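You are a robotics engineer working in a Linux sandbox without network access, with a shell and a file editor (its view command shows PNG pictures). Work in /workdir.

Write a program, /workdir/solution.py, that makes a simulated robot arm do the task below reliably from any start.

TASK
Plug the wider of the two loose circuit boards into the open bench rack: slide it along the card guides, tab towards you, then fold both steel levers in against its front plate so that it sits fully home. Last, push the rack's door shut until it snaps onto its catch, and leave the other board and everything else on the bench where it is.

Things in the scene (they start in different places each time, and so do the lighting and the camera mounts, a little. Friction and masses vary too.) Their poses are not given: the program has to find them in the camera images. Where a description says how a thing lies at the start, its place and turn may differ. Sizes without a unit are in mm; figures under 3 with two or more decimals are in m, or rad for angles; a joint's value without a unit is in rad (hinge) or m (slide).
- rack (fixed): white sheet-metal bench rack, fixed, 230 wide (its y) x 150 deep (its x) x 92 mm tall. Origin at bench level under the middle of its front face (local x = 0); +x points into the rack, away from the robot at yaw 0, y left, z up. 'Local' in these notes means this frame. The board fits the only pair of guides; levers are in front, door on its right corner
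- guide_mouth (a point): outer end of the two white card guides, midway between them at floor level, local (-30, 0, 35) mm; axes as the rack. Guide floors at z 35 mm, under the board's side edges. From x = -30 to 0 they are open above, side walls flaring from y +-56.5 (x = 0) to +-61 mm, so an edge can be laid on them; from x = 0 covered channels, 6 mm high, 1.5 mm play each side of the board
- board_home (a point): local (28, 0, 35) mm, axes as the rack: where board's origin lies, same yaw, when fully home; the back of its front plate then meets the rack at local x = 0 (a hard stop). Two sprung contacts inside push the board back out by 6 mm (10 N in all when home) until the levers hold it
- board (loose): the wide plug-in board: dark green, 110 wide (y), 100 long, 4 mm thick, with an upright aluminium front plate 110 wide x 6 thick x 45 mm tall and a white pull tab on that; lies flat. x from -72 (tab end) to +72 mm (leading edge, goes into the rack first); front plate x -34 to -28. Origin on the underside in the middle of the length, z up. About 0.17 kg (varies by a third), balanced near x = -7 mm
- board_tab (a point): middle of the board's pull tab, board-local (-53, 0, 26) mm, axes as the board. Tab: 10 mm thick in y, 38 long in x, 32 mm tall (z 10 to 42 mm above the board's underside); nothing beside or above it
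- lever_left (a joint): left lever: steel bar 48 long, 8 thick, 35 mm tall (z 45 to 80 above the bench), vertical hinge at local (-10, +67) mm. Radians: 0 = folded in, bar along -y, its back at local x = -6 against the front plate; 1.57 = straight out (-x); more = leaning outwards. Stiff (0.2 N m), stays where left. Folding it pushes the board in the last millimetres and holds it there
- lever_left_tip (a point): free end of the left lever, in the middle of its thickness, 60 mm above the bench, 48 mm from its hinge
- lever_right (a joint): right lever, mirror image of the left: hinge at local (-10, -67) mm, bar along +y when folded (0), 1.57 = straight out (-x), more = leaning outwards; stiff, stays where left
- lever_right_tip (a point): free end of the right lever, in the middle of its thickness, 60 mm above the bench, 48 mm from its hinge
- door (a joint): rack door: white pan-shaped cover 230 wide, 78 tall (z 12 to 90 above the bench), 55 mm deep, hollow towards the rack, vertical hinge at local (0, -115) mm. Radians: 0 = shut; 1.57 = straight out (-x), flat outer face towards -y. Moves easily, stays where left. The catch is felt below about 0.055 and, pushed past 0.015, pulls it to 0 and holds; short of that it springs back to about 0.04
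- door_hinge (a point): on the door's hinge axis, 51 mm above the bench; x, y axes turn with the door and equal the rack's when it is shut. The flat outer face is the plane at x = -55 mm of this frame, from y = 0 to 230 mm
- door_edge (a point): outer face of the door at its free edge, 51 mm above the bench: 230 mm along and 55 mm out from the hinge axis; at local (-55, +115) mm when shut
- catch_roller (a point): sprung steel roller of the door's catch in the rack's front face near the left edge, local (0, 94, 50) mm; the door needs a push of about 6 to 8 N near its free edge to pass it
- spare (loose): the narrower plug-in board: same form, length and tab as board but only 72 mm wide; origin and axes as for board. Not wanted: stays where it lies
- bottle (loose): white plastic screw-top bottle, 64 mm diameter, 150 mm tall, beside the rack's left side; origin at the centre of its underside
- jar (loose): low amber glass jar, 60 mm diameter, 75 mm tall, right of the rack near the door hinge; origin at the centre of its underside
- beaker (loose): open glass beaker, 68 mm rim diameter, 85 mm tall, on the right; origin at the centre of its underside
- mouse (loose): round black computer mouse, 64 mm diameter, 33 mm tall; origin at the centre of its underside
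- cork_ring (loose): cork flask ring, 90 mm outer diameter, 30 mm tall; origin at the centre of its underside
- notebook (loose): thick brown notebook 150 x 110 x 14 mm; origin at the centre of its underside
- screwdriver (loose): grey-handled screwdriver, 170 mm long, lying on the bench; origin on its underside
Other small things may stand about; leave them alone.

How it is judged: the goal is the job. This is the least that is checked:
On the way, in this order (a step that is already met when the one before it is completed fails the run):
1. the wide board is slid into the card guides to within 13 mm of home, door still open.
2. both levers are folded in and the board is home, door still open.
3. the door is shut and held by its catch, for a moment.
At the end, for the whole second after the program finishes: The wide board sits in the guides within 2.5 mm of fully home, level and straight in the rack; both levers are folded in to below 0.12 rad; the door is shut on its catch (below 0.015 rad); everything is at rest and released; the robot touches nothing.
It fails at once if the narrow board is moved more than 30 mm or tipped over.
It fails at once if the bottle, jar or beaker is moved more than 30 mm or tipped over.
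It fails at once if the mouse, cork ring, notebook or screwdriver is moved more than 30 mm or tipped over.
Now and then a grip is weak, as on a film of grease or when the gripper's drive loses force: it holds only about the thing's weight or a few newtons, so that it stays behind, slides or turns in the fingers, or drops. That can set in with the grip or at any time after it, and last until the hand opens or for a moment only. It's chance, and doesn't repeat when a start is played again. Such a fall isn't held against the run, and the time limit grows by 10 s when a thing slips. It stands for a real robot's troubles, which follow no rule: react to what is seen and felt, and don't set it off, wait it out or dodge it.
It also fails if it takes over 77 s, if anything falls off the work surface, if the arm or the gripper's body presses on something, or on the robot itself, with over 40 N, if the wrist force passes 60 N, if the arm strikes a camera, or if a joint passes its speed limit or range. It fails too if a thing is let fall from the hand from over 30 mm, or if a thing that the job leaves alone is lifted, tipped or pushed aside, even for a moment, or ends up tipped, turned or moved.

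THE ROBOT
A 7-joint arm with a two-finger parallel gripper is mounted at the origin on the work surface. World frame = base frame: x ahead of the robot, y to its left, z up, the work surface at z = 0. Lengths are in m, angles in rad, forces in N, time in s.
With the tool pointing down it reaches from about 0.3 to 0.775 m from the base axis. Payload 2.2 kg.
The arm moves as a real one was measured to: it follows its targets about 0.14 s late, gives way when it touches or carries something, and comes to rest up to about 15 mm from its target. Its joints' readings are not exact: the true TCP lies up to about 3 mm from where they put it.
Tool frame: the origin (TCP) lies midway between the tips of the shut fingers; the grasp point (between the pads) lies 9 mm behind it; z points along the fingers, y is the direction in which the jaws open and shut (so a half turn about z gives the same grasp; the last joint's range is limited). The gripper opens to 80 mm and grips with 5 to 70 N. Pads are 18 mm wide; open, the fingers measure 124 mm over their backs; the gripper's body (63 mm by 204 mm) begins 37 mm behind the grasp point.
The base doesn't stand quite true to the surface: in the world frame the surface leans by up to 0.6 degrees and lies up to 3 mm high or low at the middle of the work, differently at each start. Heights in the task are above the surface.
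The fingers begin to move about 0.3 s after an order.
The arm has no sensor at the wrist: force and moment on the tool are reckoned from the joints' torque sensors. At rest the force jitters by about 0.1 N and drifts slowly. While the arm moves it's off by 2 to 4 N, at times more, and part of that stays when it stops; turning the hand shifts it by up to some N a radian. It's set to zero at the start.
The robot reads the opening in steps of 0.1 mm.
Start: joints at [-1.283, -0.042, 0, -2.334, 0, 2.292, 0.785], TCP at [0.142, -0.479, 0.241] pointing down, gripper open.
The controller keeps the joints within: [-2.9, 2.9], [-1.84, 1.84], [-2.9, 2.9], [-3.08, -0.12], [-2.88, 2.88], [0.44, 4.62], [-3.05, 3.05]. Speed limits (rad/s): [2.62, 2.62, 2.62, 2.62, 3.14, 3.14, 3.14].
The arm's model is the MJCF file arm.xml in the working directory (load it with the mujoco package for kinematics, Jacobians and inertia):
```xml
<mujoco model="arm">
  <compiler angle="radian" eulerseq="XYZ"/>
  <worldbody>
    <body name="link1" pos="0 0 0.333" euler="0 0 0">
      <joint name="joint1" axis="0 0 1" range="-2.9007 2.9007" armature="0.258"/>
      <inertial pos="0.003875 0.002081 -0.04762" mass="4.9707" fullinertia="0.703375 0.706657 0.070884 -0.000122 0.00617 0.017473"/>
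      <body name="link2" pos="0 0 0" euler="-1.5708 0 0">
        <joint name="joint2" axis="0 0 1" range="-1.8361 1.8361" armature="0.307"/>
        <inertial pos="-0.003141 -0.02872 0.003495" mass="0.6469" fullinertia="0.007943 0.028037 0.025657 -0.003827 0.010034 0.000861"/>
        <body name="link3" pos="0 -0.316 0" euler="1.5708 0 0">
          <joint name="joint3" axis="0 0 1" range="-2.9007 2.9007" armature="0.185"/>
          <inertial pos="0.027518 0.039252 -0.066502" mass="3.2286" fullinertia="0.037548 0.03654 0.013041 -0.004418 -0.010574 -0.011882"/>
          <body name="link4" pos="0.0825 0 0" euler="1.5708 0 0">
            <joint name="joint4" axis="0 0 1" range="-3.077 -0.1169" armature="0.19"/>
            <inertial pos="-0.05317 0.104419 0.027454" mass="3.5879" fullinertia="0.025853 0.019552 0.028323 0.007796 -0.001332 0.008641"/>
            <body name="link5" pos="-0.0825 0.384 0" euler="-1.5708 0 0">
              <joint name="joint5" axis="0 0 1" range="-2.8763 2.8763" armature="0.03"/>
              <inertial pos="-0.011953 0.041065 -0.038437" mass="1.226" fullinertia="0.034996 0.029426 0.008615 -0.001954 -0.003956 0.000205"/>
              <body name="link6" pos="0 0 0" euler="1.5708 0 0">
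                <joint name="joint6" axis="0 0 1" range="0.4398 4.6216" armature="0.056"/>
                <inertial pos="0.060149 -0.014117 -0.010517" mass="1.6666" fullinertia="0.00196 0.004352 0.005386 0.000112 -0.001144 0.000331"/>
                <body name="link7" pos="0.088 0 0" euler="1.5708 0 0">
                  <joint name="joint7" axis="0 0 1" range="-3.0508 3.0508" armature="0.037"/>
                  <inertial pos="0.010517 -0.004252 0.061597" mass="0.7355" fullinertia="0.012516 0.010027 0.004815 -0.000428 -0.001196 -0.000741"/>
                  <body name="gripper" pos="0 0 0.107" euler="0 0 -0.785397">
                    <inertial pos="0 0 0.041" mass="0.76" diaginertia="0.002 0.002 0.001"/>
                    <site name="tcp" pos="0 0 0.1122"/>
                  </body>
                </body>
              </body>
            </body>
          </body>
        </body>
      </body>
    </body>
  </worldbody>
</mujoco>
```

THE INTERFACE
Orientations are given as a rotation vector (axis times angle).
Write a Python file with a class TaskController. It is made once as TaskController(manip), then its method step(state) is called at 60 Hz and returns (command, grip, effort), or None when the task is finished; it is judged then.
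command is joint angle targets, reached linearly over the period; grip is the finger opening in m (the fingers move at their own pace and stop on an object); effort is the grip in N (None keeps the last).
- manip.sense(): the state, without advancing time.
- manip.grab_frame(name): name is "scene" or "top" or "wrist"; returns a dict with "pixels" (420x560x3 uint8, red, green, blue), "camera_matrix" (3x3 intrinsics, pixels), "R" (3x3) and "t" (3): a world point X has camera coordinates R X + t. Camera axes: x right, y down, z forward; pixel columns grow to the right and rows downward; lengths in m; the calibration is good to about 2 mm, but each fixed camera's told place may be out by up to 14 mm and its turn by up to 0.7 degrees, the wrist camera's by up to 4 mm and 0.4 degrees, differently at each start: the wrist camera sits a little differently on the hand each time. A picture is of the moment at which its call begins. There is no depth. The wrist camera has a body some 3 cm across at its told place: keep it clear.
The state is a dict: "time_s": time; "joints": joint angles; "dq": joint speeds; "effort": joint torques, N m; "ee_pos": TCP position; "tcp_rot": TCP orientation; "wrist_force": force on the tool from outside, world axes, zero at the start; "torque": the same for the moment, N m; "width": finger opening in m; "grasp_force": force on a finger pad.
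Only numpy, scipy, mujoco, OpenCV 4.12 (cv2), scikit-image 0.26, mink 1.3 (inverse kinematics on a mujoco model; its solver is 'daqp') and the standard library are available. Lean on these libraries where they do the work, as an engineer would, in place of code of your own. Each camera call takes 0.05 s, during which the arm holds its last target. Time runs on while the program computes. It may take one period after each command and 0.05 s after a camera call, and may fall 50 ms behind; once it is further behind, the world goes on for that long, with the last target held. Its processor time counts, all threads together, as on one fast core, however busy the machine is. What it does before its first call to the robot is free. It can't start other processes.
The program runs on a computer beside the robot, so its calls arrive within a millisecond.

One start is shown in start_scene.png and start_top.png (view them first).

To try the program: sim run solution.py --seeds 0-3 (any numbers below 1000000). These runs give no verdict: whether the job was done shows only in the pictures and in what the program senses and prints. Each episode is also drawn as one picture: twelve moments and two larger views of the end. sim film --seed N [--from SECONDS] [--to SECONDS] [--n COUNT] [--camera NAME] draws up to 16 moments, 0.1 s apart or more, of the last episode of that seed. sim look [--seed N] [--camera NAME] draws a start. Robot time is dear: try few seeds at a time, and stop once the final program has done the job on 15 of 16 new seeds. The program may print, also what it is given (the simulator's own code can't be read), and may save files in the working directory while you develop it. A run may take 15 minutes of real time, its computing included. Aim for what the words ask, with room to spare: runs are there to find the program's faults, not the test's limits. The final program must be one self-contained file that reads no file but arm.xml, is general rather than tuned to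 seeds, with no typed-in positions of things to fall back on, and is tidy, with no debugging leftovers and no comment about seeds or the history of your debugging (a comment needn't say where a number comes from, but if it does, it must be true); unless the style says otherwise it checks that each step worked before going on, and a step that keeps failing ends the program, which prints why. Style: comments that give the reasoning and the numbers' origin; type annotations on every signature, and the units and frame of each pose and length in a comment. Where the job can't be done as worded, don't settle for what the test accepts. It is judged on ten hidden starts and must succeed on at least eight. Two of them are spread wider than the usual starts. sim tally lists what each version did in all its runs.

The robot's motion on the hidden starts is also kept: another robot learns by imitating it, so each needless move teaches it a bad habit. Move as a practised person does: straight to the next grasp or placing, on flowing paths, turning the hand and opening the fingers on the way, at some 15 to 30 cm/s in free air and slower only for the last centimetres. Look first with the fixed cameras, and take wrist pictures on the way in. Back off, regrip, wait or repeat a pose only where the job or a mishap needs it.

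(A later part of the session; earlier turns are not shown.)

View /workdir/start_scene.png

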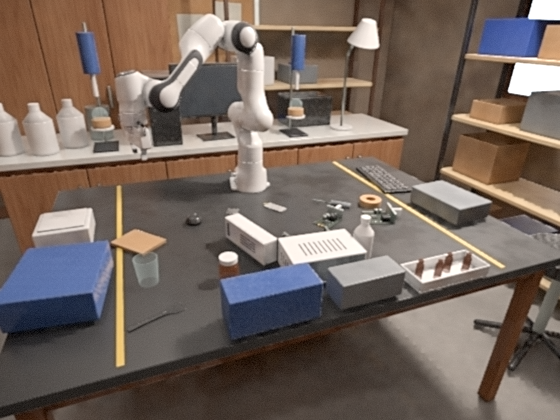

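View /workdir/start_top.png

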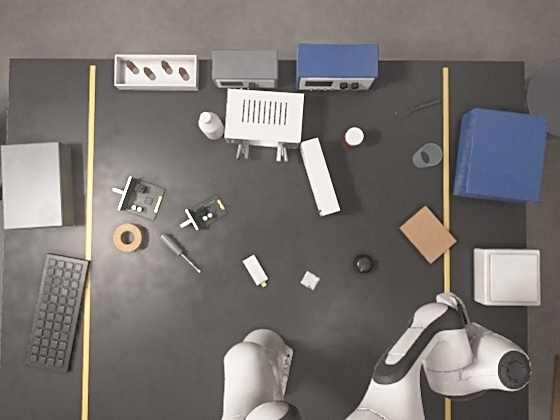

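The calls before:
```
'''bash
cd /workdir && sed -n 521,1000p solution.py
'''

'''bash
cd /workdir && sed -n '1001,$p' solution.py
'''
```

```text
        # After a camera call the plan catches up; after a longer delay it simply resumes.
        for _ in range(int(np.clip(round((time - self.time) / PERIOD), 1, 4))):
            self._advance()
        self.time = time
        now, soon, newest = self.plan  # a target takes effect about two periods late
        speed = (newest - soon) / PERIOD
        data = self.configuration.data
        mujoco.mj_makeM(self.model, data)
        torque = np.zeros(7)
        # Accelerations are capped at 8 rad/s^2, so that meeting a limit gives no jolt.
        mujoco.mj_mulM(self.model, data, torque,
                       np.clip((newest - 2 * soon + now) / PERIOD ** 2, -8, 8))
        flange, tcp = np.zeros((6, 7)), np.zeros((3, 7))
        mujoco.mj_jacBody(self.model, data, flange[:3], flange[3:], self.model.body("gripper").id)
        mujoco.mj_jacSite(self.model, data, tcp, None, 0)
        stiffness = self.JOINT_STIFFNESS + flange.T @ self.FLANGE_STIFFNESS @ flange
        damping = self.JOINT_DAMPING + flange.T @ self.FLANGE_DAMPING @ flange
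        error = now - joints
        if not self.touching:
            limit = 1.0 + 1.5 * self.FRICTION  # N m; bounds the push on an unforeseen obstacle
            self.bias = np.clip(self.bias + self.LEARNING * PERIOD * stiffness @ error,
                                -limit, limit)
        torque += (damping @ speed + self.FRICTION * np.tanh(speed / 0.02)
                   + tcp.T @ self.smooth[7:] + self.bias)
        target = (newest + speed * hold / 2 + self.FEEDBACK * error
                  + np.linalg.solve(stiffness, torque))
        low, high = self.model.jnt_range.T
        return np.clip(target, low + 0.02, high - 0.02)


# ------------------------------------------------------------------------------ clearance

def outline(x0: float, x1: float, y0: float, y1: float, z: float) -> Array:
    """Points (m) round a level rectangle given in mm, corners included."""
    corners = grid((x0, x1), (y0, y1), (z,)) * MM
    return np.vstack([corners, rectangle(x0, x1, y0, y1, z, 28).points])


# Hand frame: the undersides of the gripper's body and of the wrist camera; the shut fingertips.
HAND_POINTS = np.vstack([outline(-32, 32, -102, 102, 46), outline(64, 99, 5, 41, 77)])
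FINGER_POINTS = outline(-10, 10, -18, 18, 0)
FINGER_HALF = np.array([9, 15]) * MM  # half size of the shut fingertips in hand x and y
# Board frame: its underside's outline, and points all over its footprint.
BOARD_POINTS = np.vstack([outline(-34, 72, -55, 55, 0), [(-72 * MM, 0, 10 * MM)]])
FOOTPRINT = grid(np.linspace(-72, 72, 11), np.linspace(-55, 55, 9), (0,)) * MM


@dataclass
class Block:
    """An upright obstacle on the bench: a box with rounded corners."""

    frame: Array  # its transform in the world frame
    x: tuple[float, float]  # mm, own frame
    y: tuple[float, float]
    top: float  # mm
    radius: float = 0.0  # mm added all round

    def distance(self, points: Array) -> Array:
        """Distance (m) from world points (..., 3); zero inside."""
        x, y, z = np.moveaxis(apply(np.linalg.inv(self.frame), points) / MM, -1, 0)
        beside = np.hypot(x - np.clip(x, *self.x), y - np.clip(y, *self.y)) - self.radius
        return np.hypot(np.maximum(beside, 0), np.maximum(z - self.top, 0)) * MM


def clearance(blocks: Sequence[Block], points: Array) -> Array:
    """Least distance (m) from each set of world points (..., n, 3) to any of the blocks."""
    return np.min([block.distance(points).min(axis=-1) for block in blocks], axis=0)


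def first_clear(gaps: Sequence[float], enough: float) -> int:
    """Index of the first option with enough clearance (m), or else of the one with most."""
    return int(np.argmax(np.minimum(gaps, enough)))


# ------------------------------------------------------------------------------ the job

TRIES = 4  # for any one step
GRIP_FORCE = 60.0  # N; the board's weight twists the pads with about 0.08 N m
PICK_OPENING = 32 * MM  # 11 mm to spare on each side of the tab
BOARD_WEIGHT = np.array([0, 0, 1.7])  # N, world frame: the force that carries the board
# Hand poses in the board frame, best first. The first holds the tab 12 mm below its top, which
# keeps the gripper's body 10 mm above the rack; the others get the body away from a neighbour.
GRASPS = np.array([(x * MM, 0, z * MM, 0, pitch, 0) for pitch in (0, -0.25, 0.15)
                   for z in (21, 27) for x in (-54, -61, -48)])
HOVER = 0.135  # m above the grasp; the fingertips are then above the bottle
NOSE = 72 * MM  # from the board's origin to its leading edge
FLOOR = 35 * MM  # height of the guide floors
ABOVE_LEVERS = 0.102  # m; TCP height that clears the levers, with room for rounded corners
# Rack x of the leading edge: 27 mm short of the levers' tips; and 1 mm into the sprung
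# contacts, as pressing them further would shoot the board back out on letting go.
NOSE_READY, NOSE_IN, NOSE_HOME = -85 * MM, 95 * MM, 100 * MM


class Slipped(Exception):
    """The board has moved in the fingers or left them."""


class TaskController:
    """Does the job; step() is called at 60 Hz."""

    def __init__(self, manip: Any) -> None:
        self.manip = manip
        self.arm = Arm()
        self.state: dict[str, Any] = {}
        self.opening = 80 * MM
        self.hold = 0.0  # s for which the next command will stand because of a camera call
        self.camera_shift = np.zeros(3)  # m, hand frame
        self.bench: BenchMap
        self.rack = np.zeros(6)  # poses in the world frame
        self.board = np.zeros(6)
        self.spare: Array | None = None
        self.bottle = np.zeros(3)  # m, world frame
        self.door = 0.0  # rad
        self.levers: dict[int, float] = {}  # rad, by side
        self.lever_seen: dict[int, bool] = {}
        self.picked_at = np.zeros(6)  # hand pose of the last grip, world frame
        self.gripped = np.zeros(6)  # pose of the board in the hand frame when it was gripped
        self.held = np.eye(4)  # its latest transform in the hand frame
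        self.steps = self.job()

    def step(self, state: dict[str, Any]) -> tuple[Array, float, float] | None:
        """Joint targets (rad), finger opening (m) and grip force (N), or None at the end."""
        self.state = state
        try:
            next(self.steps)
        except StopIteration:
            return None
        except JobFailed as failure:
            print(f"Gave up at {self.time:.1f} s: {failure}.")
            return None
        self.state = self.manip.sense()  # pictures and planning take time
        target = self.arm.command(np.asarray(self.state["joints"]), self.time, self.hold)
        return target, self.opening, GRIP_FORCE

    def job(self) -> Steps:
        """The whole job."""
        self.survey()
        yield from self.pass_rack()
        yield from self.load_board()
        yield from self.let_go()
        yield from self.fold_lever(LEFT)
        yield from self.fold_lever(RIGHT)  # last, as it is on the way to the door
        yield from self.shut_door()
        print(f"Done at {self.time:.1f} s: board home, levers folded, door on its catch.")

    def note(self, mishap: str) -> None:
        """Reports something that the program is about to put right."""
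        print(f"At {self.time:.1f} s: {mishap}.")

    # -------------------------------------------------------------------------- helpers

    @property
    def time(self) -> float:
        """Time since the start, s."""
        return self.state["time_s"]

    @property
    def hand(self) -> Array:
        """Measured transform of the hand in the world frame."""
        tool = np.eye(4)
        tool[:3, :3] = Rotation.from_rotvec(self.state["tcp_rot"]).as_matrix()
        tool[:3, 3] = self.state["ee_pos"]
        return tool @ FLIP

    @property
    def nose(self) -> Array:
        """Middle of the held board's leading edge in the rack frame, m."""
        return self.in_rack(apply(self.hand @ self.held, (NOSE, 0, 0)))

    @property
    def firm(self) -> bool:
        """Whether the fingers are pressing hard on something as thick as the tab."""
        return 8 * MM < self.state["width"] < 12 * MM and self.state["grasp_force"] > GRIP_FORCE / 2

    @property
    def empty(self) -> bool:
        """Whether the fingers have shut further than the tab would let them."""
        return self.state["width"] < 8 * MM

    @property
    def resistance(self) -> float:
        """Force (N) with which the hand is pushed back, out of the rack."""
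        return float(-self.push(1.0) @ self.state["wrist_force"])

    def short_of(self, pose: Array) -> float:
        """How far (m, along rack x) the TCP is short of a world pose."""
        return float(self.push(1.0) @ (pose[:3] - self.state["ee_pos"]))

    def in_rack(self, point: Array) -> Array:
        """A world point in the rack frame, m."""
        return apply(np.linalg.inv(transform(self.rack)), point)

    def at_rack(self, x: float, y: float, z: float, yaw: float = 0.0) -> Array:
        """World pose of the upright hand at a point (m) and yaw (rad) of the rack frame."""
        return np.r_[apply(transform(self.rack), (x, y, z)), self.rack[3] + yaw, 0, 0]

    def push(self, newtons: float, yaw: float = 0.0) -> Array:
        """A level force (N, world frame) in the direction `yaw` (rad) of the rack frame."""
        return newtons * np.array([np.cos(self.rack[3] + yaw), np.sin(self.rack[3] + yaw), 0])

    def glance(self) -> Steps:
        """Takes a wrist picture without stopping. Returns it in the hand frame, with the
        hand's world transform at the middle of the exposure.

        The last command leads a little to bridge the time for which the camera call holds it.
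        In dim light the picture is smeared over the 20 ms or so before the call, in bright
        light hardly at all, so 6 ms before the call is a fair middle.
        """
        self.hold, earlier = CAMERA_TIME, self.hand
        yield
        self.hold = 0.0
        view = View(self.manip.grab_frame("wrist")).moved(np.linalg.inv(self.hand))
        hand = self.hand + (earlier - self.hand) * 0.006 / PERIOD
        return view.moved(transform(self.camera_shift)), hand

    def look(self) -> Steps:
        """A wrist picture in the world frame."""
        view, hand = yield from self.glance()
        return view.moved(hand)

    def run_on(self, seconds: float, until: Callable[[], bool] = lambda: False) -> Steps:
        """Lets the motion run on for a time (s), or until the condition holds."""
        end = self.time + seconds
        while self.time < end and not until():
            yield

    def follow(self, left: int = 0) -> Steps:
        """Lets the motion run on until only `left` legs remain."""
        while len(self.arm.legs) > left:
            yield

    def settle(self) -> Steps:
        """Lets the motion run out."""
        while not self.arm.at_rest:
            yield

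    def look_from(self, pose: Array) -> Steps:
        """Rises, goes over to a hand pose (world frame) and returns a wrist picture."""
        self.arm.go(np.r_[self.arm.end[:2], pose[2], self.arm.end[3], 0, 0], 0.2)
        self.arm.go(pose)
        yield from self.settle()
        return (yield from self.look())

    def door_block(self) -> Block:
        """The open door as an obstacle."""
        return Block(transform(self.rack) @ door_frame(self.door), (-55, 0), (0, 230), 90)

    def bottle_blocks(self) -> list[Block]:
        """The bottle's body and its cap as obstacles."""
        return [Block(transform(self.bottle), (0, 0), (0, 0), top, radius)
                for top, radius in ((122, 32), (150, 17))]

    def obstacles(self) -> list[Block]:
        """Everything on the bench that is over 35 mm tall and near the board's way."""
        rack = transform(self.rack)
        blocks = [Block(rack, (0, 150), (-115, 115), 92),
                  Block(rack, (-46, 0), (-64, 64), 42),  # the guides with their lead-in ramps
                  Block(rack, (0, 0), (94, 94), 58, 7),  # the catch roller
                  self.door_block(), *self.bottle_blocks()]
        blocks += [Block(rack @ lever_frame(side, angle), (0, 44), (0, 0), 82, 5)
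                   for side, angle in self.levers.items()]
        if self.spare is not None:
            blocks += [Block(transform(self.spare), (-34, 72), (-36, 36), 45),
                       Block(transform(self.spare), (-72, -34), (-5, 5), 42)]
        return blocks

    # -------------------------------------------------------------------------- finding things

    def survey(self) -> None:
        """Finds everything with the top camera, to about 25 mm, before the arm hides it."""
        top = View(self.manip.grab_frame("top"))
        self.rack = find_rack(top)
        board, self.spare = find_boards(top)
        if board is None:
            raise JobFailed("the wide board is not to be seen in the top picture")
        self.board = board
        self.bench = BenchMap(top, board)
        self.bottle = find_bottle(top, self.rack)
        self.door, _ = self.measure_door(top, DOOR, 1.2, 3.0)
        self.state = self.manip.sense()
        joints = np.array(self.state["joints"])
        self.arm.start(joints, pose_of(self.hand, joints[0]), self.time)

    def pass_rack(self) -> Steps:
        """Heads for the board in one sweep past the rack's front, and measures the rack on the
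        way: later the board in the hand hides the guides from the camera."""
        start = self.arm.end
        _, hover, elbow = self.reach(self.on_tab(GRASPS[0], 0))
        lookout = apply(transform(self.rack), (-55 * MM, 0, 0.22))
        knots = np.array([start[:3], lookout, hover[:3]])
        along = np.r_[0, np.cumsum(np.linalg.norm(np.diff(knots, axis=0), axis=1))]
        curve = make_interp_spline(along / along[-1], knots, k=2)
        for share in np.linspace(0, 1, 61)[1:]:
            turned = min(1.0, share / 0.92)  # the turn is over in time for the board pictures
            # It eases off at the lookout: at full speed a dim picture blurs by about 6 mm.
            speed = np.interp(np.linalg.norm(curve(share) - lookout), (0.025, 0.05),
                              (0.1, FREE_SPEED))
            self.arm.go(np.r_[curve(share), start[3] + turned * (hover[3] - start[3]), 0, 0],
                        speed, elbow=turned * elbow)
        self.opening = PICK_OPENING

        # All four pictures show the fingertips, and the clearest gives the camera's mounting
        # error. The last two are of the rack.
        errors, pictures = [], []
        for y in (-0.26, -0.16, -0.018, -0.002):  # m, rack frame
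            yield from self.run_on(3.0, lambda: self.in_rack(self.hand[:3, 3])[1] > y)
            view, hand = yield from self.glance()
            errors.append(camera_error(view, self.state["width"]))
            pictures.append((view, hand))
            yield from self.run_on(0.1)
        self.camera_shift = max(errors, key=lambda error: error[1])[0]
        yield from self.measure_rack([view.moved(hand @ transform(self.camera_shift))
                                      for view, hand in pictures[2:]])

    def measure_rack(self, views: Sequence[View]) -> Steps:
        """Fits the rack and its levers to wrist pictures, and corrects all that the top camera
        found by the error that it made on the rack."""
        guess = locate(views[1], RACK, self.rack, 36 * MM, 0.0)
        yield
        spread = np.array([0.01, 0.01, 0.004, 0.03, 0.003, 0.003])  # the bench leans by < 0.6 deg
        rack, share = fit(views, lambda pose: RACK.moved(transform(pose)), guess, spread)
        if share < 0.35:
            raise JobFailed("the wrist camera does not show the rack where the top camera did")
        correction = transform(rack[:4]) @ np.linalg.inv(transform(self.rack))
        self.rack, self.bottle = rack, apply(correction, self.bottle)
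        self.bench.top = self.bench.top.moved(correction)
        self.board = pose_of(correction @ transform(self.board), self.board[3])
        if self.spare is not None:
            self.spare = pose_of(correction @ transform(self.spare), 0)
        for side in (LEFT, RIGHT):
            yield
            self.measure_lever(views, side, 1.3)

    def measure_lever(self, views: Sequence[View], side: int, least: float) -> None:
        """Finds a lever's angle, known to be over `least` (rad), in wrist pictures."""
        rack = transform(self.rack)
        self.levers[side], share = find_setting(
            views, LEVER, lambda angle: rack @ lever_frame(side, angle), np.arange(least, 2.3, 0.04))
        self.lever_seen[side] = share > 0.2

    def measure_door(self, view: View, shape: Edges, least: float,
                     most: float) -> tuple[float, float]:
        """The door's angle between these bounds (rad), and the share of its edges found."""
        rack = transform(self.rack)
        return find_setting([view], shape, lambda angle: rack @ door_frame(angle),
                            np.arange(least, most, 0.015))

    def measure_board(self, view: View, within: float) -> bool:
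        """Refines the board's place and yaw, known to `within` (m); False if it is not
        recognised. Its tilt is left as it is, because blur on the way down passes for tilt."""
        tilt = self.board * (0, 0, 0, 0, 1, 1)
        guess = locate(view, BOARD_COARSE.moved(transform(tilt)), self.board, within, 0.06)
        board, share = fit_board(view, guess + tilt, 1e-5)
        if share > 0.33:
            self.board = board
        return share > 0.33

    # -------------------------------------------------------------------------- the board

    def load_board(self) -> Steps:
        """Gets the board from the bench into the guides, starting afresh after a slip."""
        yield from self.follow(left=6)  # the board comes into view
        for _ in range(TRIES):
            try:
                yield from self.pick_up()
                yield from self.carry()
                yield from self.slide_in()
                return
            except Slipped as slip:
                self.note(str(slip))
                self.arm.legs.clear()
            if not self.empty:
                yield from self.set_down()
            yield from self.find_board_again()
        raise JobFailed("the board keeps slipping")

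    def on_tab(self, grasp: Array, near_yaw: float) -> Array:
        """World pose, with its yaw near the given one, of a hand pose in the board frame."""
        return pose_of(transform(self.board) @ transform(grasp), near_yaw)

    def reach(self, grasp: Array) -> tuple[Array, Array, float]:
        """For a hand pose on the tab (world frame): the same with a yaw that the last joint can
        reach, the upright pose that hovers above it, and the elbow swing (rad) it needs.

        The camera always goes over the board, so a full turn must be covered. With the hand
        down, the last joint stands at pi/4 + azimuth - yaw, which leaves a gap at half a turn.
        Low down, swinging the elbow shifts that by at least 0.6 rad per rad and fills the gap;
        so the last of such a turn is left for the descent.
        """
        straight = np.pi / 4 + np.arctan2(grasp[1], grasp[0])
        last_joint = wrap(straight - grasp[3])
        easy = np.clip(last_joint, -2.88, 2.88)
        hover = np.r_[grasp[:2], grasp[2] + HOVER, straight - easy, 0, 0]
        return np.r_[grasp[:3], straight - last_joint, grasp[4:]], hover, (easy - last_joint) / 0.6

    def pick_up(self) -> Steps:
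        """Comes down on the tab, guided by wrist pictures, and grips it."""
        arm = self.arm
        for _ in range(2 * TRIES):
            if self.measure_board((yield from self.look()), 20 * MM):
                break
            yield from self.run_on(0.15)
        else:
            raise JobFailed("the wrist camera does not show the wide board")
        gaps = clearance(self.obstacles(), np.array(
            [apply(transform(self.on_tab(grasp, 0)), HAND_POINTS) for grasp in GRASPS]))
        grasp = GRASPS[first_clear(gaps, 8 * MM)]
        pose, hover, elbow = self.reach(self.on_tab(grasp, 0))
        same_way = self.on_tab(grasp, arm.end[3])
        if abs(same_way[3] - pose[3]) > np.pi and abs(same_way[3] - arm.end[3]) < 0.33:
            # In the middle of the gap either way round will do, so keep to the one begun.
            pose, hover[3], elbow = same_way, arm.end[3], -elbow
        hover[2] = min(hover[2], arm.end[2])
        arm.legs.clear()
        if hover[2] > pose[2] + 0.03:
            arm.go(hover, elbow=elbow)
            arm.go(pose + (0, 0, 0.03, 0, 0, 0), 0.18)
        arm.go(pose, 0.08, elbow=elbow)
        while len(arm.legs) > 1:
            yield from self.run_on(0.2, lambda: len(arm.legs) <= 1)
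            if self.measure_board((yield from self.look()), 4 * MM):
                before, pose = pose, self.on_tab(grasp, pose[3])
                for target, _ in arm.legs:
                    target[:6] += pose - before
        # The fingers start 0.3 s after the order and close as the hand comes to rest.
        yield from self.run_on(1.0, lambda: np.linalg.norm((arm.point - arm.end)[:3]) < 8 * MM)
        self.opening, self.picked_at = 0.0, pose
        yield from self.run_on(1.0, lambda: self.firm)
        self.gripped = pose_of(np.linalg.inv(self.hand) @ transform(self.board), 0)
        self.held = transform(self.gripped)
        if not self.firm:
            raise Slipped("the fingers have no firm hold on the tab")

    def check_hold(self) -> Steps:
        """Measures the board in the hand; raises Slipped if it has moved there."""
        view, _ = yield from self.glance()
        pose, share = fit_board(view, pose_of(self.held, 0), 0.03)
        moved = pose - self.gripped
        if self.empty:
            raise Slipped("the board has left the fingers")
        if share < 0.35 or np.linalg.norm(moved[:3]) > 6 * MM or abs(moved[4]) > 0.07:
            raise Slipped("the board has moved in the fingers")
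        self.held = transform(pose)
        self.board = pose_of(self.hand @ self.held, self.board[3])

    def watch(self, until: Callable[[], bool]) -> Steps:
        """Lets the motion run on until the condition holds. The grip force is minded all the
        time; as grease would not show in it, the board is also looked at five times a second."""
        while not until():
            yield from self.check_hold()
            yield from self.run_on(0.17, lambda: until() or not self.firm)
            if not self.firm:
                raise Slipped("the grip has gone weak")

    def holding_at(self, nose: float, height: float = 0.0, pitch: float = 0.0,
                   aside: float = 0.0) -> Array:
        """World pose of the hand that puts the board's leading edge at rack x = nose and its
        origin at y = aside and `height` above the guide floors (m), nose down by `pitch` (rad)."""
        board = transform(self.rack) @ transform((nose - NOSE, aside, FLOOR + height, 0, pitch))
        return pose_of(board @ np.linalg.inv(self.held), self.rack[3])

    def plan_carry(self, start: Array, goal: Array) -> Steps:
        """Hand poses (n, 6; world frame) from above `start` to `goal`: the best of a family of
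        cubic Bezier curves. It keeps 18 mm from every obstacle, is short, stays low, and stays
        over bare bench where that costs little, in case the board should fall."""
        tilt = transform(goal * (0, 0, 0, 0, 1, 1))
        points = apply(tilt, np.vstack([HAND_POINTS, apply(self.held, BOARD_POINTS)]))
        footprint = apply(tilt @ self.held, FOOTPRINT)
        level = self.holding_at(0, -FLOOR)[2]  # TCP height with the board flat on the bench
        share = np.linspace(0, 1, 21)[:, None]
        weights = (1, 3, 3, 1) * share ** np.arange(4) * (1 - share) ** np.arange(3, -1, -1)
        bends = np.array([-0.2, -0.1, 0, 0.1])
        options = grid(bends, bends + 0.1, (0, 0.5))  # bend in x and y (m), early share of the turn
        best_cost, best = np.inf, start[None]
        for lift in (0.065, 0.085, 0.115, 0.17):  # m: over the spare board, the rack, the bottle
            control = np.tile([start, start, goal, goal], (len(options), 1, 1))
            control[:, :3, 2] = level + lift
            control[:, 1, :2] += (goal - start)[:2] / 3 + options[:, :2]
            control[:, 1, 3] += (goal - start)[3] * options[:, 2]
            control[:, 2, :3] -= 40 * MM * self.push(1.0)  # arrive heading into the rack
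```

```text
            paths = weights @ control
            gaps = clearance(self.obstacles(), place_level(paths, points))
            over_things = self.bench.room(place_level(paths, footprint)).min(axis=-1) < 8 * MM
            legs = np.diff(paths, axis=1)
            lengths = np.linalg.norm(legs[..., :3], axis=-1)
            seconds = np.maximum(lengths / FREE_SPEED, abs(legs[..., 3]) / TURN_RATE)
            radius = np.linalg.norm(paths[..., :2], axis=-1)
            last_joint = abs(np.pi / 4 + np.arctan2(paths[..., 1], paths[..., 0]) - paths[..., 3])
            faults = (np.maximum(18 * MM - gaps, 0) + abs(radius - np.clip(radius, 0.32, 0.76))
                      + 0.1 * np.maximum(last_joint - np.maximum(last_joint[:, :1], 2.85), 0))
            faults = faults.sum(axis=1)
            costs = (np.sum(seconds * (1 + over_things[:, 1:]) + 2 * lengths, axis=1)
                     + 15 * lift + 200 * faults)
            i = costs.argmin()
            if costs[i] < best_cost:
                best_cost, best = costs[i], paths[i]
            if faults[i] < MM:
                break
            yield
        return best

    def draw_clear(self, start: Array) -> Array:
        """Hand pose (world frame) from which the board can rise without brushing anything:
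        `start` itself unless the board lies against a neighbour or under the rack's edge."""
        shifts = [(0.0, 0.0)] + [(r * np.cos(a), r * np.sin(a)) for r in (0.012, 0.025)
                                 for a in start[3] + np.pi + np.arange(8) * np.pi / 4]
        poses = start + np.pad(shifts, ((0, 0), (0, 4)))
        board = transform(start * (0, 0, 0, 0, 1, 1)) @ self.held
        points = apply(board, rectangle(-34, 72, -55, 55, 0, 6).points)
        gaps = np.minimum(clearance(self.obstacles(), place_level(poses, points)),
                          self.bench.room(place_level(poses, points)).min(axis=1) + 4 * MM)
        return poses[first_clear(gaps, 7 * MM)]

    def carry(self) -> Steps:
        """Lifts the board and brings it in line with the guides."""
        arm = self.arm
        yield from self.check_hold()
        self.gripped = pose_of(self.held, 0)
        start, elbow = self.draw_clear(arm.end[:6]), arm.end[6]
        arm.go(start + (0, 0, 3 * MM, 0, 0, 0), 0.06, BOARD_WEIGHT)
        arm.go(start + (0, 0, 12 * MM, 0, 0, 0), 0.08, BOARD_WEIGHT)
        yield
        path = yield from self.plan_carry(start, self.holding_at(NOSE_READY, 14 * MM))
        for i, pose in enumerate(path):
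            arm.go(pose, 0.22 if i else 0.16, BOARD_WEIGHT, elbow * (1 - i / (len(path) - 1)))
        yield from self.watch(lambda: len(arm.legs) <= 1)

    def slide_in(self) -> Steps:
        """Lays the leading edge on the guide floors and slides the board in.

        It comes in low, so that the flared walls centre it, and a little nose down, so that the
        edge rides on the floors and passes under the channels' roofs. If it catches, it is
        drawn back and offered lower and then to either side.
        """
        arm = self.arm
        for lower, aside in np.array([(0.5, 0), (2.5, 0), (1.5, 2), (1.5, -2)]) * MM:
            arm.go(self.holding_at(-36 * MM, 4 * MM, 0.015, aside), 0.10, BOARD_WEIGHT)
            yield from self.watch(lambda: not arm.legs)
            arm.go(self.holding_at(-14 * MM, -lower, 0.02, aside), 0.05, BOARD_WEIGHT)
            # Once the guides are under its edge, even a weakly held board is best slid on.
            yield from self.watch(lambda: not arm.legs or self.nose[0] > -42 * MM)
            yield from self.follow()
            arm.touching = True
            arm.go(self.holding_at(10 * MM, -lower, 0.015, aside), 0.05, BOARD_WEIGHT / 2)
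            arm.go(self.holding_at(80 * MM), 0.09, self.push(1.0))  # 1 N for the friction
            arm.go(self.holding_at(NOSE_IN), 0.05, self.push(1.5))
            if (yield from self.slides_to(65 * MM)):
                if (yield from self.fingers_crept()):
                    arm.go(self.holding_at(NOSE_IN), 0.05, self.push(1.5))
                yield from self.slides_to(NOSE_IN - 3 * MM)
            if self.empty:
                raise Slipped("the board has left the fingers")
            if self.nose[0] > NOSE_IN - 4.5 * MM:
                return
            self.note(f"the board catches {self.nose[0] / MM:.0f} mm into the rack")
            arm.legs.clear()
            arm.go(self.holding_at(-20 * MM, 0, 0.01), 0.08, BOARD_WEIGHT)
            yield from self.follow()
            arm.touching = False
        raise JobFailed("the board keeps catching in the guides")

    def slides_to(self, depth: float) -> Steps:
        """Runs on until the leading edge is at rack x = depth (m); False if it is held up.
        Sliding takes 1 to 3 N, and the soft arm falls about 1 mm behind per newton."""
        yield from self.run_on(3.0, lambda: self.nose[0] > depth or self.arm.at_rest or self.empty
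                               or self.short_of(self.arm.smooth) > 8 * MM)
        return self.nose[0] > depth

    def fingers_crept(self) -> Steps:
        """Whether the fingers have crept along the tab towards the plate; if so, the board's
        place in the hand is corrected. Only the plate shows by now."""
        view, _ = yield from self.glance()
        crept, share = find_setting([view], PLATE, lambda back: self.held @ transform((-back, 0, 0)),
                                    np.arange(-2, 13) * MM, MM)
        if share < 0.3 or crept < 1.5 * MM:
            return False
        self.note(f"the fingers have crept {crept / MM:.0f} mm along the tab")
        self.held = self.held @ transform((-crept, 0, 0))
        return True

    def set_down(self) -> Steps:
        """Lays a board that has turned in the fingers flat on the nearest bare spot.

        However far it has swung, its leading edge is as far from the pads as before. So the
        hand comes down on an arc about that edge's place, and the board flattens without
        scraping.
        """
        arm = self.arm
        arm.touching = False
        if self.nose[0] > -60 * MM and abs(self.nose[1]) < 20 * MM:  # between the levers
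            arm.go(self.holding_at(NOSE_READY, 14 * MM), 0.12, BOARD_WEIGHT)
        flat = transform(self.gripped)
        pads = 9 * MM  # height of the pads above the TCP
        ahead, _, below = apply(flat, (NOSE, 0, 0)) - (0, 0, pads)
        length = np.hypot(ahead, below)

        def arc(height: float) -> Array:
            """Hand position (m) relative to its final pose, for this height above that."""
            rise = min(height - below, 0.98 * length)
            return np.array([ahead - np.sqrt(length ** 2 - rise ** 2), 0, height])

        here, level = arm.end[:6], self.picked_at[2]
        height = max(here[2] - level, 0.0)
        site = self.picked_at
        if np.linalg.norm((here - site)[:2]) > 25 * MM or abs(here[3] - site[3]) > 0.25:
            in_place = np.r_[apply(transform(here[:4]), -arc(height)), here[3]]
            shifts = np.arange(-0.2, 0.21, 0.02)
            sites = in_place + grid(shifts, shifts, (0,), (0,))
            points = np.vstack([HAND_POINTS, apply(flat, BOARD_POINTS)])
            swept = np.vstack([points + arc(h) for h in (0, 0.05, 0.09)])
            radius = np.linalg.norm(sites[:, :2], axis=1)
            free = ((self.bench.room(place_level(sites, apply(flat, FOOTPRINT))).min(axis=1) > 10 * MM)
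                    & (clearance(self.obstacles(), place_level(sites, swept)) > 12 * MM)
                    & (radius > 0.28) & (radius < 0.7))
            if free.any():
                distances = np.linalg.norm(sites[free] - in_place, axis=1)
                site = np.r_[sites[free][distances.argmin()], site[4:]]
            below_it = self.bench.room(apply(transform(here) @ flat, FOOTPRINT)).min()
            if below_it < 6 * MM or np.linalg.norm(site[:4] - in_place) > 70 * MM:
                height = 0.15  # the hanging board then clears the spare one
                arm.go(np.r_[here[:2], level + height, here[3:]], 0.2, BOARD_WEIGHT)
                arm.go(np.r_[apply(transform(site[:4]), arc(height)), site[3:]], 0.2, BOARD_WEIGHT)
                yield from self.follow()
        arm.touching = True
        for h in np.linspace(height, 0, 12)[1:]:
            if self.empty:
                break  # it has fallen meanwhile
            arm.go(np.r_[apply(transform(site[:4]), arc(h)), site[3:]], 0.1)
            self.board = pose_of(transform(arm.end) @ flat, 0)
            yield from self.follow()
        yield from self.settle()

    def find_board_again(self) -> Steps:
        """Opens the fingers and finds the board: still between them, else lying flat near its
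        last known place, else further away or leaning on something."""
        self.arm.touching = False
        self.opening = PICK_OPENING
        yield from self.run_on(0.9, lambda: self.state["width"] > 20 * MM)
        last = np.r_[self.board[:2], self.picked_at[2] + self.gripped[2], self.board[3], 0, 0]
        board, share = fit_board((yield from self.look()), last, 0.01)
        if share > 0.47 and abs(board[2] - self.rack[2]) < 10 * MM:
            self.board = board
            return
        last[2] = self.rack[2]
        tab = apply(transform(last), GRASPS[0, :3])
        leanings = ((0, 0), (-0.3, 0), (0.25, 0), (0, 0.3), (0, -0.3))  # pitch and roll, rad
        for height, within, turn, tilts in ((0.11, 0.03, 0.18, leanings[:1]),
                                            (0.2, 0.11, 0.9, leanings)):
            view = yield from self.look_from(np.r_[tab[:2], height, self.arm.end[3], 0, 0])
            best = 0.0
            for pitch, roll in tilts:
                tilt = np.array([0, 0, 0, 0, pitch, roll], float)
                tilt[2] = -apply(transform(tilt), BOARD_POINTS)[:, 2].min()  # rests on the bench
                board = locate(view, BOARD_COARSE.moved(transform(tilt)), last, within, turn) + tilt
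                for _ in range(3):
                    board, share = fit_board(view, board, 0.1)
                if share > best:
                    best, self.board = share, board
                yield
                if best > 0.7:
                    break
            if best > 0.5:
                return
        raise JobFailed("the board has fallen and is not to be found lying upright")

    def let_go(self) -> Steps:
        """Lets go of the tab, rises above the levers and shuts the fingers on the way."""
        self.opening = 24 * MM
        yield from self.run_on(1.0, lambda: self.state["width"] > 11 * MM)
        x, y, _ = self.in_rack(self.arm.end[:3])
        self.arm.go(self.at_rack(x - 3 * MM, y, ABOVE_LEVERS), 0.16)
        yield from self.follow()
        self.arm.touching = False
        self.opening = 0.0

    def push_board_up(self, view: View) -> Steps:
        """If the picture shows the board too far out for the levers to draw it in, pushes it up
        to its contacts by the end of its tab."""
        rack = transform(self.rack)
        out, share = find_setting(
            [view], PLATE, lambda d: rack @ transform((NOSE_HOME - NOSE - d, 0, FLOOR)),
            np.arange(0, 40) * MM, MM)
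        if share < 0.3 or out < 9 * MM:
            return
        self.note(f"the board stands {out / MM:.0f} mm out")
        arm, at_tab = self.arm, NOSE_HOME - 2 * NOSE - FINGER_HALF[0]  # rack x of the TCP if home
        arm.go(self.at_rack(at_tab - out - 8 * MM, 0, ABOVE_LEVERS), 0.2)
        arm.go(self.at_rack(at_tab - out - 8 * MM, 0, 0.06), 0.14)
        yield from self.follow()
        arm.touching = True
        arm.go(self.at_rack(at_tab - 4 * MM, 0, 0.06), 0.04, self.push(4.0))
        yield from self.settle()
        arm.go(self.at_rack(at_tab - 12 * MM, 0, 0.06), 0.04)
        arm.go(self.at_rack(at_tab - 12 * MM, 0, ABOVE_LEVERS), 0.16)
        yield from self.follow()
        arm.touching = False

    # -------------------------------------------------------------------------- levers and door

    def against(self, point: Array, normal: Array, gap: float, height: float,
                yaw: float = 0.0) -> Array:
        """World pose that puts the shut fingertips `gap` (m) from an upright face through
        `point` with this outward normal, at this TCP height and yaw (all in the rack frame)."""
        in_hand = normal @ transform((0, 0, 0, yaw))[:3, :2]
        x, y, _ = point + normal * (abs(in_hand) @ FINGER_HALF + gap)
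        return self.at_rack(x, y, height, yaw)

    def fold_lever(self, side: int) -> Steps:
        """Comes down outside a lever and sweeps it in against the front plate."""
        arm = self.arm

        def contact(angle: float, gap: float = 0.0, height: float = 63 * MM, yaw: float = 0.0,
                    further: float = 0.0) -> Array:
            """World pose on the lever's outer face (m, rad). The fingers move inwards along
            the bar as it folds, and end between the hinge and the tab."""
            frame = lever_frame(side, angle)
            radius = np.interp(angle, (0, 1.5), (35 * MM, 42 * MM)) + further
            return self.against(apply(frame, (radius, -side * 4 * MM, 0)), -side * frame[:3, 1],
                                gap, height, yaw)

        lookout = self.at_rack(-0.07, side * 0.03, 0.14)
        if not self.lever_seen[side]:
            self.measure_lever([(yield from self.look_from(lookout))], side, 0.0)
        for _ in range(TRIES):
            angle = self.levers[side]
            # On the left, turning the hand a little takes the camera away from the bottle. On
            # the right, the gap between the lever and the door widens away from the rack.
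            options = grid((0, 0.01, 0.02, 0.03), (0, -0.1, -0.2, -0.3))
            poses = np.array([contact(angle, 7 * MM, yaw=yaw, further=further)
                              for further, yaw in options])
            gaps = np.minimum(clearance(self.bottle_blocks(), place_level(poses, HAND_POINTS)),
                              2 * clearance([self.door_block()], place_level(poses, FINGER_POINTS)))
            further, yaw = options[first_clear(gaps, 12 * MM)]
            arm.go(contact(angle, 7 * MM, ABOVE_LEVERS, yaw, further), 0.22)
            arm.go(contact(angle, 7 * MM, yaw=yaw, further=further), 0.14)
            yield from self.follow()
            arm.go(contact(angle, yaw=yaw), 0.08)
            # Its 0.2 N m take 5 N at the fingers; 13 N more than seats it against the contacts.
            for share in np.linspace(1, 0, 13)[1:]:
                arm.go(contact(share * angle, yaw=share * yaw), 0.08,
                       self.push(5.0, -side * share * angle))
            arm.go(contact(0, -3 * MM), 0.03, self.push(13.0))
            yield from self.run_on(0.2)
            arm.touching = True
            yield from self.follow()
            yield from self.run_on(0.25)
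            # Folded, it stops the fingers 14 mm before the rack, which proves the board home too.
            short, force = self.short_of(contact(0)), self.resistance
            arm.go(contact(0, 6 * MM), 0.1, self.push(5.0))
            arm.go(contact(0, 12 * MM, ABOVE_LEVERS), 0.16)
            yield from self.follow()
            arm.touching = False
            if -3.5 * MM < short < 4 * MM and force > 6:
                return
            self.note(f"a lever stops {short / MM:.0f} mm short at {force:.0f} N")
            view = yield from self.look_from(lookout)
            self.rack = fit([view], lambda pose: RACK_TOP.moved(transform(pose)), self.rack,
                            np.array([3 * MM, 3 * MM, 1e-5, 0.003, 1e-5, 1e-5]))[0]
            self.measure_lever([view], side, 0.0)
            if self.lever_seen[side] and self.levers[side] < 0.08:
                return
            yield from self.push_board_up(view)
        raise JobFailed("a lever will not fold in")

    def shut_door(self) -> Steps:
        """Goes over the door, sweeps it shut, presses it onto its catch and leaves it."""
        arm = self.arm

        def contact(angle: float, gap: float = 0.0, height: float = 68 * MM) -> Array:
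            """World pose on the door's outer face, 180 mm from its hinge (m, rad). At the end
            of the arm's reach the fingers point outwards, which gains 0.22 m per rad."""
            frame = door_frame(angle)
            pose = self.against(apply(frame, (-55 * MM, 0.18, 0)), -frame[:3, 0], gap, height)
            lean = np.clip((np.hypot(*pose[:2]) - 0.765) / 0.22, 0, 0.28)
            bearing = np.arctan2(pose[1], pose[0]) - pose[3]
            # The leaning body is lifted a little to stay above the door.
            return pose + lean * np.array([0, 0, 0.03, 0, -np.cos(bearing), np.sin(bearing)])

        for attempt in range(TRIES):
            here, outside = arm.end[:6], contact(self.door, 18 * MM, 0.115)
            arm.go(np.r_[here[:2] + 0.2 * (outside - here)[:2], outside[2:4], 0, 0])  # above the door
            arm.go(outside)
            arm.go(contact(self.door, 18 * MM), 0.16)
            arm.go(contact(self.door), 0.1)
            for angle in np.arange(self.door, 0.1, -0.07):  # slow at both ends, so it never coasts
                arm.go(contact(angle), min(0.22, 0.12 + 0.5 * (self.door - angle), 0.04 + 0.36 * angle))
            yield from self.follow()
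            arm.touching = True
            # The catch takes up to 10 N this far from the hinge.
            arm.go(contact(0.05), 0.06, self.push(2.0))
            arm.go(contact(0, -3 * MM), 0.04, self.push(13.0 + 4 * attempt))
            yield from self.follow()
            yield from self.run_on(0.8, lambda: self.short_of(contact(0)) < 2 * MM)
            yield from self.run_on(0.1)
            short = self.short_of(contact(0))
            arm.go(contact(0, 10 * MM), 0.1, self.push(3.0))
            arm.go(contact(0, 25 * MM, 0.14), 0.2)
            yield from self.follow()
            arm.touching = False
            yield from self.settle()
            # Short of the catch it would have sprung back to 0.04 rad.
            angle, share = self.measure_door((yield from self.look()), DOOR_FACE, -0.03, 0.3)
            if (angle < 0.022) if share > 0.4 else (abs(short) < 3 * MM):
                return
            self.note("the door is not on its catch")
            if share <= 0.4:
                view = yield from self.look_from(self.at_rack(-0.1, -0.1, 0.28))
                angle, _ = self.measure_door(view, DOOR, 0.0, 3.0)
            self.door = angle
        raise JobFailed("the door will not stay on its catch")
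```

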